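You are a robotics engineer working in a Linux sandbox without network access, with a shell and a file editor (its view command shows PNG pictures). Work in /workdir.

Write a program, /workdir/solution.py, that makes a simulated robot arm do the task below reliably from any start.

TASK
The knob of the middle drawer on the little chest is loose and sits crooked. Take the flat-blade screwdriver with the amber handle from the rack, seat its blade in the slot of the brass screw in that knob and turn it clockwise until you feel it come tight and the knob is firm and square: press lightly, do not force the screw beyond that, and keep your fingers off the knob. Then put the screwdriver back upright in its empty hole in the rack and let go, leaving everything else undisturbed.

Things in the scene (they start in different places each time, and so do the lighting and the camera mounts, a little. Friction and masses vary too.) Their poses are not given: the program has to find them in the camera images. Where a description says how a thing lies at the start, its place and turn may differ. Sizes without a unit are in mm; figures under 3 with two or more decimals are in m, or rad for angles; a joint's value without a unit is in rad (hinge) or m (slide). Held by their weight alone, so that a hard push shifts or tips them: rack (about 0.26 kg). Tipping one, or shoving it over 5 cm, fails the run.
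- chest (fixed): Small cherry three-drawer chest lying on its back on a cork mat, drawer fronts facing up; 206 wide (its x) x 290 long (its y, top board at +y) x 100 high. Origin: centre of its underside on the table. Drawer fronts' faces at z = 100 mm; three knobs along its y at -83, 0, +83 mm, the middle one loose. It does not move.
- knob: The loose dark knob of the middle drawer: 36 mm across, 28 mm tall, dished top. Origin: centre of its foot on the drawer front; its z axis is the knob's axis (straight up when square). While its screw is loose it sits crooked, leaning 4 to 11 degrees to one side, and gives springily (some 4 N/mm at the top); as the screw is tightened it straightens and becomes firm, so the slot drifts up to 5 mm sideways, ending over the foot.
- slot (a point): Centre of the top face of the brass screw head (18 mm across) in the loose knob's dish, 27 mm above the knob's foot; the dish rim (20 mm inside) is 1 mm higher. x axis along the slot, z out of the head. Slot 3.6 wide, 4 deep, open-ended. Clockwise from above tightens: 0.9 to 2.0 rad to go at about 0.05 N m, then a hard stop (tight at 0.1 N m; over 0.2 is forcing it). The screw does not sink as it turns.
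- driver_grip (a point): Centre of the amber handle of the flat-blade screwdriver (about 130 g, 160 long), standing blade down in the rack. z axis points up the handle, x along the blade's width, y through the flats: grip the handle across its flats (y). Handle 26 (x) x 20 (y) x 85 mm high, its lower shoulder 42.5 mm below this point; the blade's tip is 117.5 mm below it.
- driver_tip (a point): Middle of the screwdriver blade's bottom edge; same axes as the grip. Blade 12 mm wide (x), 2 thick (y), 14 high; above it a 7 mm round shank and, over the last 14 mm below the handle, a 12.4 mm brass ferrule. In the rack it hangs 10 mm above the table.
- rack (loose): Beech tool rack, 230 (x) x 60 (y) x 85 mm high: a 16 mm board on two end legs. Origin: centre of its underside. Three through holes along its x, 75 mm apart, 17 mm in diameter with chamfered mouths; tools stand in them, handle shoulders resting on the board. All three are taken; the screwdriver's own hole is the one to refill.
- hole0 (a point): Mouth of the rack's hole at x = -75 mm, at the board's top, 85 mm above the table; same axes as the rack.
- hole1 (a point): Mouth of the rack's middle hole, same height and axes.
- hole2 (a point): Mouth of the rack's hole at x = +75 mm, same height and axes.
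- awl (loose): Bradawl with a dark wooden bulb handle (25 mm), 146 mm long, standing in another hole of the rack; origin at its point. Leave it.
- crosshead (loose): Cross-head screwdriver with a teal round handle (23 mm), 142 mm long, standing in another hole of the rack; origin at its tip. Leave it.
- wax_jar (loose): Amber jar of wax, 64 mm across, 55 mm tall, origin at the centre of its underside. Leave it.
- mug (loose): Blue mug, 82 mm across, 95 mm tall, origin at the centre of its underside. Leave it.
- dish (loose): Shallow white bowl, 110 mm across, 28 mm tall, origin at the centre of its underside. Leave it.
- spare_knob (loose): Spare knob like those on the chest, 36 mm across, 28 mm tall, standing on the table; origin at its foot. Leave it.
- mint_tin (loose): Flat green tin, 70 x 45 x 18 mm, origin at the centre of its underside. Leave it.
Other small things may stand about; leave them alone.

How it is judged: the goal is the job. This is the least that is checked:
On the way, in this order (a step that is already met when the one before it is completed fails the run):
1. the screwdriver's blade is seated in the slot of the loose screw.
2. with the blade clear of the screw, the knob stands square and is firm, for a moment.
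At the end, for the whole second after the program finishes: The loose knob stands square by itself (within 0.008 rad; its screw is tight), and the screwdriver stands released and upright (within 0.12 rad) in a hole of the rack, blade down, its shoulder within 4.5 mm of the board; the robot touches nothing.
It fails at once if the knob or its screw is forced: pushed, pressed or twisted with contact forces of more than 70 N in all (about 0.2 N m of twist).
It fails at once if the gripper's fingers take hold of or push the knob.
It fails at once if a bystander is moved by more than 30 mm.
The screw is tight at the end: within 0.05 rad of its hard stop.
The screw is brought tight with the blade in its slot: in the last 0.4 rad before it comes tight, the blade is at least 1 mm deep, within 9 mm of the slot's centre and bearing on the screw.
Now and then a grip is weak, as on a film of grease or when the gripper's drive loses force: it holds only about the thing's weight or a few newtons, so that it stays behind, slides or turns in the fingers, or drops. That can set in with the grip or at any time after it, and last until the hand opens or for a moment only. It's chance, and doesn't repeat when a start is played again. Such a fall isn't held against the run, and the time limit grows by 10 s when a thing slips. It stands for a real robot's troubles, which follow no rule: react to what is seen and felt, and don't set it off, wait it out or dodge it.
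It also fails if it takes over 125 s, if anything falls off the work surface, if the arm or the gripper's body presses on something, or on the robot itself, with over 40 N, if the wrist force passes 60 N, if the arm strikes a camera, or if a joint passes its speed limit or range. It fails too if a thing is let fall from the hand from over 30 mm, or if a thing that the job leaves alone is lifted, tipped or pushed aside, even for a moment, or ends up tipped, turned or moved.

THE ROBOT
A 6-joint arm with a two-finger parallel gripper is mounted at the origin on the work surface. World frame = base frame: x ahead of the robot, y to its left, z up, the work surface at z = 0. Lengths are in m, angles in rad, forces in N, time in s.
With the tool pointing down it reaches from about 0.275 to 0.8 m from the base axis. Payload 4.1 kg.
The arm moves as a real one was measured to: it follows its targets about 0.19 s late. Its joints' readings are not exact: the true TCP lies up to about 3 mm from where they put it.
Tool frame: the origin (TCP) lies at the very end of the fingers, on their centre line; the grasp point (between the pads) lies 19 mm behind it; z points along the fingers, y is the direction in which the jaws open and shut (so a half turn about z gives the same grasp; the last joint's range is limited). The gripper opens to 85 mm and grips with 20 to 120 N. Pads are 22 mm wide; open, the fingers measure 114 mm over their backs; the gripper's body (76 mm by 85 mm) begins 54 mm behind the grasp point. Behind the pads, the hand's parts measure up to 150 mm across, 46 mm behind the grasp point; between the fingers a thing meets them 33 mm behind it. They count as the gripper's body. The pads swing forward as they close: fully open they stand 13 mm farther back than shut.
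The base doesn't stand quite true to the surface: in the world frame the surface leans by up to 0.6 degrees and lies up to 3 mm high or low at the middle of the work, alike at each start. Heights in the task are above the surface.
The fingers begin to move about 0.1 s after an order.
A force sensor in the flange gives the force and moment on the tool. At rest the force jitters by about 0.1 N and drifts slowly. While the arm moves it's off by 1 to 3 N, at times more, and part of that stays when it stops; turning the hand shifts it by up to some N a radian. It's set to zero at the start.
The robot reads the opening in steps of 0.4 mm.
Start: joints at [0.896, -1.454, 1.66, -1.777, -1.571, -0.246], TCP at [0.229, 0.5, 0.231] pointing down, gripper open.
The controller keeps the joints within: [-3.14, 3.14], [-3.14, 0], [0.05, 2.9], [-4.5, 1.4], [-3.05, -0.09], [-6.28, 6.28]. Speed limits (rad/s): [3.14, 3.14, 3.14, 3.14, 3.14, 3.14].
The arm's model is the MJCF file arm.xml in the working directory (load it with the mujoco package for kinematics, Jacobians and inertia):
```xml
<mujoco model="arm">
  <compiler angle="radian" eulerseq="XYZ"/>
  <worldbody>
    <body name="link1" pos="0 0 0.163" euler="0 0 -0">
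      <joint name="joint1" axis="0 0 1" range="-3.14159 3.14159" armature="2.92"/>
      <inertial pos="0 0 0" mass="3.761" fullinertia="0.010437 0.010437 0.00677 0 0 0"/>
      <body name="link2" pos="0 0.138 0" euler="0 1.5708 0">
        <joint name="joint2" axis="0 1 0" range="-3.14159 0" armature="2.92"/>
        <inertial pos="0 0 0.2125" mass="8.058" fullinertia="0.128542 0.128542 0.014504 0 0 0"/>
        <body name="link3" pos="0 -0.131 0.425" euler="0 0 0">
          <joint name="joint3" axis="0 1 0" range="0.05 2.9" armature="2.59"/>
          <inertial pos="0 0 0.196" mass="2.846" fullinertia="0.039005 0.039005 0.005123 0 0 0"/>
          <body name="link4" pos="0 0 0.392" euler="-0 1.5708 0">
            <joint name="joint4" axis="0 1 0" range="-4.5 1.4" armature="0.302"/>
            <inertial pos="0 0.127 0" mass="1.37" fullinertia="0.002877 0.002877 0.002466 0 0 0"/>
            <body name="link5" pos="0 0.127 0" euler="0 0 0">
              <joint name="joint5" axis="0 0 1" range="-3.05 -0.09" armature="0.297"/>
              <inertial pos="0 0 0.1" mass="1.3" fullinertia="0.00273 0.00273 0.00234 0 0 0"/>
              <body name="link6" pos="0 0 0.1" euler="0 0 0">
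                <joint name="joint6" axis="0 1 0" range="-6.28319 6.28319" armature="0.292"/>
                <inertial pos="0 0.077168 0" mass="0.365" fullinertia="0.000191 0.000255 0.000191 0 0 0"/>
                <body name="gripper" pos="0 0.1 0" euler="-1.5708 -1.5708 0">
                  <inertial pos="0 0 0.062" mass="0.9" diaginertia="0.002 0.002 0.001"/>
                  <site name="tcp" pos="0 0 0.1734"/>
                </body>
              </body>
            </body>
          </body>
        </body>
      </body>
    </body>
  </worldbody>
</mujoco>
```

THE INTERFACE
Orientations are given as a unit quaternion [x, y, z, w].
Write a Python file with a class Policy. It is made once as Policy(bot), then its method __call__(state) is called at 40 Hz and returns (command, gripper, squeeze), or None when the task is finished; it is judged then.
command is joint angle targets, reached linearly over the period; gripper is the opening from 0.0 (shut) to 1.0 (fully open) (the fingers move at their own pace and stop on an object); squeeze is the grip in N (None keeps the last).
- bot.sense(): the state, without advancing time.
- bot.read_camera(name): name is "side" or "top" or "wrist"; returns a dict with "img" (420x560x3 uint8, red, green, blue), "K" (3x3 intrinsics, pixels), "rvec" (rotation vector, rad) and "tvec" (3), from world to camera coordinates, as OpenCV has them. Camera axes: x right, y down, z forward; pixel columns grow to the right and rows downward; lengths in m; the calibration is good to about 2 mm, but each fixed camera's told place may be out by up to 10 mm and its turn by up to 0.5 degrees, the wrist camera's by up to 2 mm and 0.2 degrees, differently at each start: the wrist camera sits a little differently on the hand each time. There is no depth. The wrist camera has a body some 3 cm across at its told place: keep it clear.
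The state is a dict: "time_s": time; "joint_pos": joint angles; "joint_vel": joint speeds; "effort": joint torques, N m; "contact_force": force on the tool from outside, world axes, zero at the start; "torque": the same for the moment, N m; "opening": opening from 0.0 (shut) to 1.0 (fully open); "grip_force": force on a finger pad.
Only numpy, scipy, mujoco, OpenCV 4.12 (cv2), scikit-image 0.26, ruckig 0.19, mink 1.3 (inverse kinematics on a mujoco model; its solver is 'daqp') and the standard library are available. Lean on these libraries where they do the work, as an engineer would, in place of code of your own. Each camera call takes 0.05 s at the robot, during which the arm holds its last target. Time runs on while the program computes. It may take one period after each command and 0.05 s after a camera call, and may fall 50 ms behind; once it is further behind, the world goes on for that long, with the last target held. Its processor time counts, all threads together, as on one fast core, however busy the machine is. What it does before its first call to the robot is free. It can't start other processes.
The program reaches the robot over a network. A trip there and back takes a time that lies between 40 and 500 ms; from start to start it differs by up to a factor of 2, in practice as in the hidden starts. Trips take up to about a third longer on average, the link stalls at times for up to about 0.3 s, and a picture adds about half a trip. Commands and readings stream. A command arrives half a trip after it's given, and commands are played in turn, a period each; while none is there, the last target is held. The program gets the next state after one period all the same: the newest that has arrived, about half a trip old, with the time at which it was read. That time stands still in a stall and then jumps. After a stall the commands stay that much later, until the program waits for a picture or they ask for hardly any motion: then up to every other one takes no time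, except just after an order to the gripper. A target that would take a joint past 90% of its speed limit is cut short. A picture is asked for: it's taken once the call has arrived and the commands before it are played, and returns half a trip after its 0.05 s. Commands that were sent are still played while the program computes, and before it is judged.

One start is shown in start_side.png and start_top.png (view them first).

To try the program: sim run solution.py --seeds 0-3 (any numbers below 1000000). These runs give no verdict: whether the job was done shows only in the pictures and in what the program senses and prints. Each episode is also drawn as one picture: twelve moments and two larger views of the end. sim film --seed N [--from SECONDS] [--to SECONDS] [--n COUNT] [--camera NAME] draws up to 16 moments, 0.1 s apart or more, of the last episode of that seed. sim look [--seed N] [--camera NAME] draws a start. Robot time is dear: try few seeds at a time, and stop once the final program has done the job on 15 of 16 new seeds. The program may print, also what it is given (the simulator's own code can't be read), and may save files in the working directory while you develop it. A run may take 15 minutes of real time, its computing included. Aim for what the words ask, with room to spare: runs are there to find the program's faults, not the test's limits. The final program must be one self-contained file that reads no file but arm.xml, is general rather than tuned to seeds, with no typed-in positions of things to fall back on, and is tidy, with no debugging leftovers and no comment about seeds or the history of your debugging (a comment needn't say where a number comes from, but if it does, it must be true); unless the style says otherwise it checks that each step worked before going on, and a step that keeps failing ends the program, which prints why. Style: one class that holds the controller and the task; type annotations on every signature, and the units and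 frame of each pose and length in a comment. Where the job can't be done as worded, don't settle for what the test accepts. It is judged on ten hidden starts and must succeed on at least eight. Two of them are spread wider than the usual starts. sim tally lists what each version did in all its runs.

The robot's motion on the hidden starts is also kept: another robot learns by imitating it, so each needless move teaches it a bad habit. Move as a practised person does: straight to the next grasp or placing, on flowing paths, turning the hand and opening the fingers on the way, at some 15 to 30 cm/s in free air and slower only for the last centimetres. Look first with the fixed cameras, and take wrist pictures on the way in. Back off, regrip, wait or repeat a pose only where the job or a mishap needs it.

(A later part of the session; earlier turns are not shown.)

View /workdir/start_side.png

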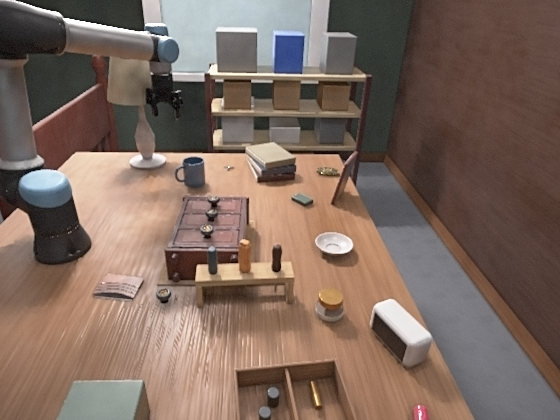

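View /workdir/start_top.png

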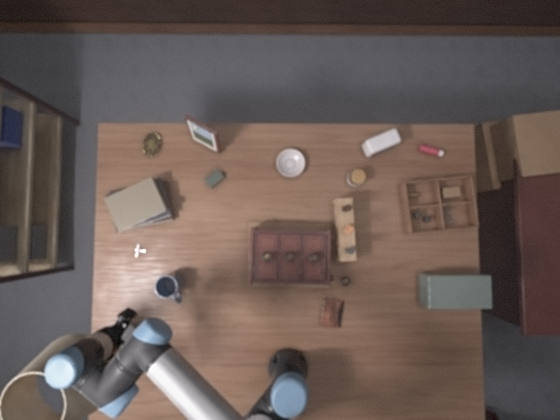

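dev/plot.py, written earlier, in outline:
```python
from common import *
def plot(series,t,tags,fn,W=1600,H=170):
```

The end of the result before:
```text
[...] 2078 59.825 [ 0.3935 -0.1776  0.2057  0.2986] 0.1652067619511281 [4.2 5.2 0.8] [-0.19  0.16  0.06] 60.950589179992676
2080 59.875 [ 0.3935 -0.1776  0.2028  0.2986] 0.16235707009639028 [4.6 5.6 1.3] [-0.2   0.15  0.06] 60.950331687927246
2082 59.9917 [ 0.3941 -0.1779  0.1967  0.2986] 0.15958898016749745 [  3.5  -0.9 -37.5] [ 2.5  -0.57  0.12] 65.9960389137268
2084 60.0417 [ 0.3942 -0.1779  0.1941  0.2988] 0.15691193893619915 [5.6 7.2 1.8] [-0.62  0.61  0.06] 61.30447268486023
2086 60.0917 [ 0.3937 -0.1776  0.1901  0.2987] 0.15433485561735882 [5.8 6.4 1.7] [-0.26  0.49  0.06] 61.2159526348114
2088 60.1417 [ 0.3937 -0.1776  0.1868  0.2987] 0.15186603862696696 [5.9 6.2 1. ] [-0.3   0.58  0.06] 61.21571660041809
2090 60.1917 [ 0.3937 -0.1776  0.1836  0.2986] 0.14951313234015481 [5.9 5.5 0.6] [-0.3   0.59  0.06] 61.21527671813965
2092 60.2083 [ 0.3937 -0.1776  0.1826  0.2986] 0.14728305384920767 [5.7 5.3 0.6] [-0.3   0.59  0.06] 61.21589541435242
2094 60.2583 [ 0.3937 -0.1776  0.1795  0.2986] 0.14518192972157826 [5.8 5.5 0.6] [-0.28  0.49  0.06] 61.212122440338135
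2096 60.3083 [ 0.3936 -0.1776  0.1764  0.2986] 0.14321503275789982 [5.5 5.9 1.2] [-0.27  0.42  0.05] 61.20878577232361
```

```bash
cd /workdir/dev; cat > a2.py <<'E'
from plot import *
def skew(v): return np.array([[0,-v[2],v[1]],[v[2],0,-v[0]],[-v[1],v[0],0]])
O=[]
for f in sorted(glob.glob('../data/t2*')):
    D=load(f); T=np.array([fk(q) for q in D['joint_pos']]); R=T[:,:3,:3]
    Ft=np.einsum('nji,nj->ni',R,D['contact_force']); Mt=np.einsum('nji,nj->ni',R,D['torque'])
    k=(D['tag']=='')|(D['tag']=='down'); 
    for kk in (k,k&(abs(D['joint_vel']).max(1)<.05)):
        A=np.concatenate([-skew(F) for F in Ft[kk]]); r=np.linalg.lstsq(A,Mt[kk].ravel(),rcond=None)[0]; print('r',r,(Mt[kk]-np.cross(r,Ft[kk])).std(0))
    print('z only',np.linalg.lstsq(Ft[k,:2],Mt[k,2],rcond=None)[0])
    z=D['tag']=='zero'; print('noise',Ft[z].std(0),Mt[z].std(0),(Mt-np.cross(r,Ft))[z].std(0))
    dF=Ft-Ft[z].mean(0); C=Mt-Mt[z].mean(0)-np.cross(r,dF); a=np.array([0,0,.287])-r; fz=dF[:,2]
    fy=(a[1]*fz-C[:,0])/a[2]; fx=(C[:,1]+a[0]*fz)/a[2]; tau=C[:,2]-(a[0]*fy-a[1]*fx)
    t=np.arange(len(fz))/40; s=slice(0,len(t)-200)
    O.append(plot([('fx fy',np.c_[fx,fy][s]),('fz',-fz[s]),('tau',-tau[s]),('err mm',np.clip((D['m']-D['p'])[s,:3]*1e3,-1,1))],t[s],D['tag'][s],'',H=180))
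    dt=D['time_s']; print('stall',np.sort(np.diff(dt))[-25:], (np.diff(dt)==0).mean())
    i=np.nonzero(D['tag']=='turn')[0][100:-50]; print('delay',np.percentile((D['m'][i,3]-D['p'][i,3])/.12,[0,10,50,90,100]))
    i=np.nonzero(D['tag']=='hold')[0][0]
    for j in range(i-40,i+40,4): print(j,D['p'][j,2].round(5),D['m'][j,2].round(5),(-fz[j]).round(2))
cv2.imwrite('../m.png',np.vstack(O))
E
python a2.py
```

View /workdir/m.png

```text
r [0.0088 0.0044 0.0049] [0.0186 0.0091 0.0072]
r [0.0124 0.0048 0.0051] [0.0061 0.0061 0.0047]
z only [-0.0045  0.0128]
noise [0.1321 0.1956 0.1894] [0.0028 0.0029 0.003 ] [0.0029 0.0044 0.0038]
stall [0.1166 0.1166 0.1167 0.1167 0.125  0.125  0.125  0.125  0.1334 0.1334 0.1417 0.2666 0.5584 0.6    0.6    0.6083 0.6083 0.6417 0.65   0.6583 0.6916 0.7
 0.7417 0.7917 0.8417] 0.06516952884191986
delay [0.6371 0.6456 0.7784 0.8368 0.8953]
877 0.24225 0.24306 -0.14
881 0.2421 0.24289 -0.24
885 0.24195 0.24272 0.08
889 0.2418 0.24262 0.09
893 0.24165 0.24248 0.07
897 0.2415 0.24234 0.19
901 0.24135 0.24217 0.22
905 0.2412 0.24209 -0.02
909 0.24105 0.24192 -0.16
913 0.2409 0.24171 0.76
917 0.24079 0.2416 2.14
921 0.24079 0.24153 2.81
925 0.24079 0.24142 3.07
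929 0.24079 0.24129 2.87
933 0.24079 0.24118 2.78
937 0.24079 0.24104 2.98
941 0.24079 0.24102 3.28
945 0.24079 0.24097 2.83
949 0.24079 0.24093 2.97
953 0.24079 0.24093 2.87
r [ 0.0043 -0.0072  0.0346] [0.0206 0.0148 0.0049]
r [ 0.0052 -0.0065  0.0341] [0.0063 0.0069 0.0035]
z only [0.0077 0.0039]
noise [0.1935 0.2001 0.1309] [0.0029 0.0035 0.0037] [0.0069 0.0075 0.004 ]
stall [0.125  0.1333 0.1333 0.1333 0.1334 0.1334 0.1667 0.1667 0.175  0.1833 0.2    0.2167 0.5334 0.55   0.55   0.5667 0.5917 0.6    0.6    0.6083 0.6166 0.6584
 0.6667 0.6917 0.85  ] 0.08249672632038411
delay [0.6629 0.6892 0.7129 0.7629 0.809 ]
934 0.24 0.24089 0.09
938 0.23985 0.24082 -0.02
942 0.2397 0.24063 0.18
946 0.23955 0.24036 0.07
950 0.2394 0.24016 -0.21
954 0.23925 0.24 -0.51
958 0.2391 0.23989 0.06
962 0.23895 0.23977 -0.17
966 0.2388 0.23961 -0.29
970 0.23865 0.23948 1.31
974 0.23854 0.2394 2.14
978 0.23854 0.23933 3.12
982 0.23854 0.2393 3.92
986 0.23854 0.23925 4.83
990 0.23854 0.23925 4.83
994 0.23854 0.23919 6.07
998 0.23854 0.23914 6.56
1002 0.23854 0.23913 7.23
1006 0.23854 0.23912 6.99
1010 0.23854 0.23912 6.65
```

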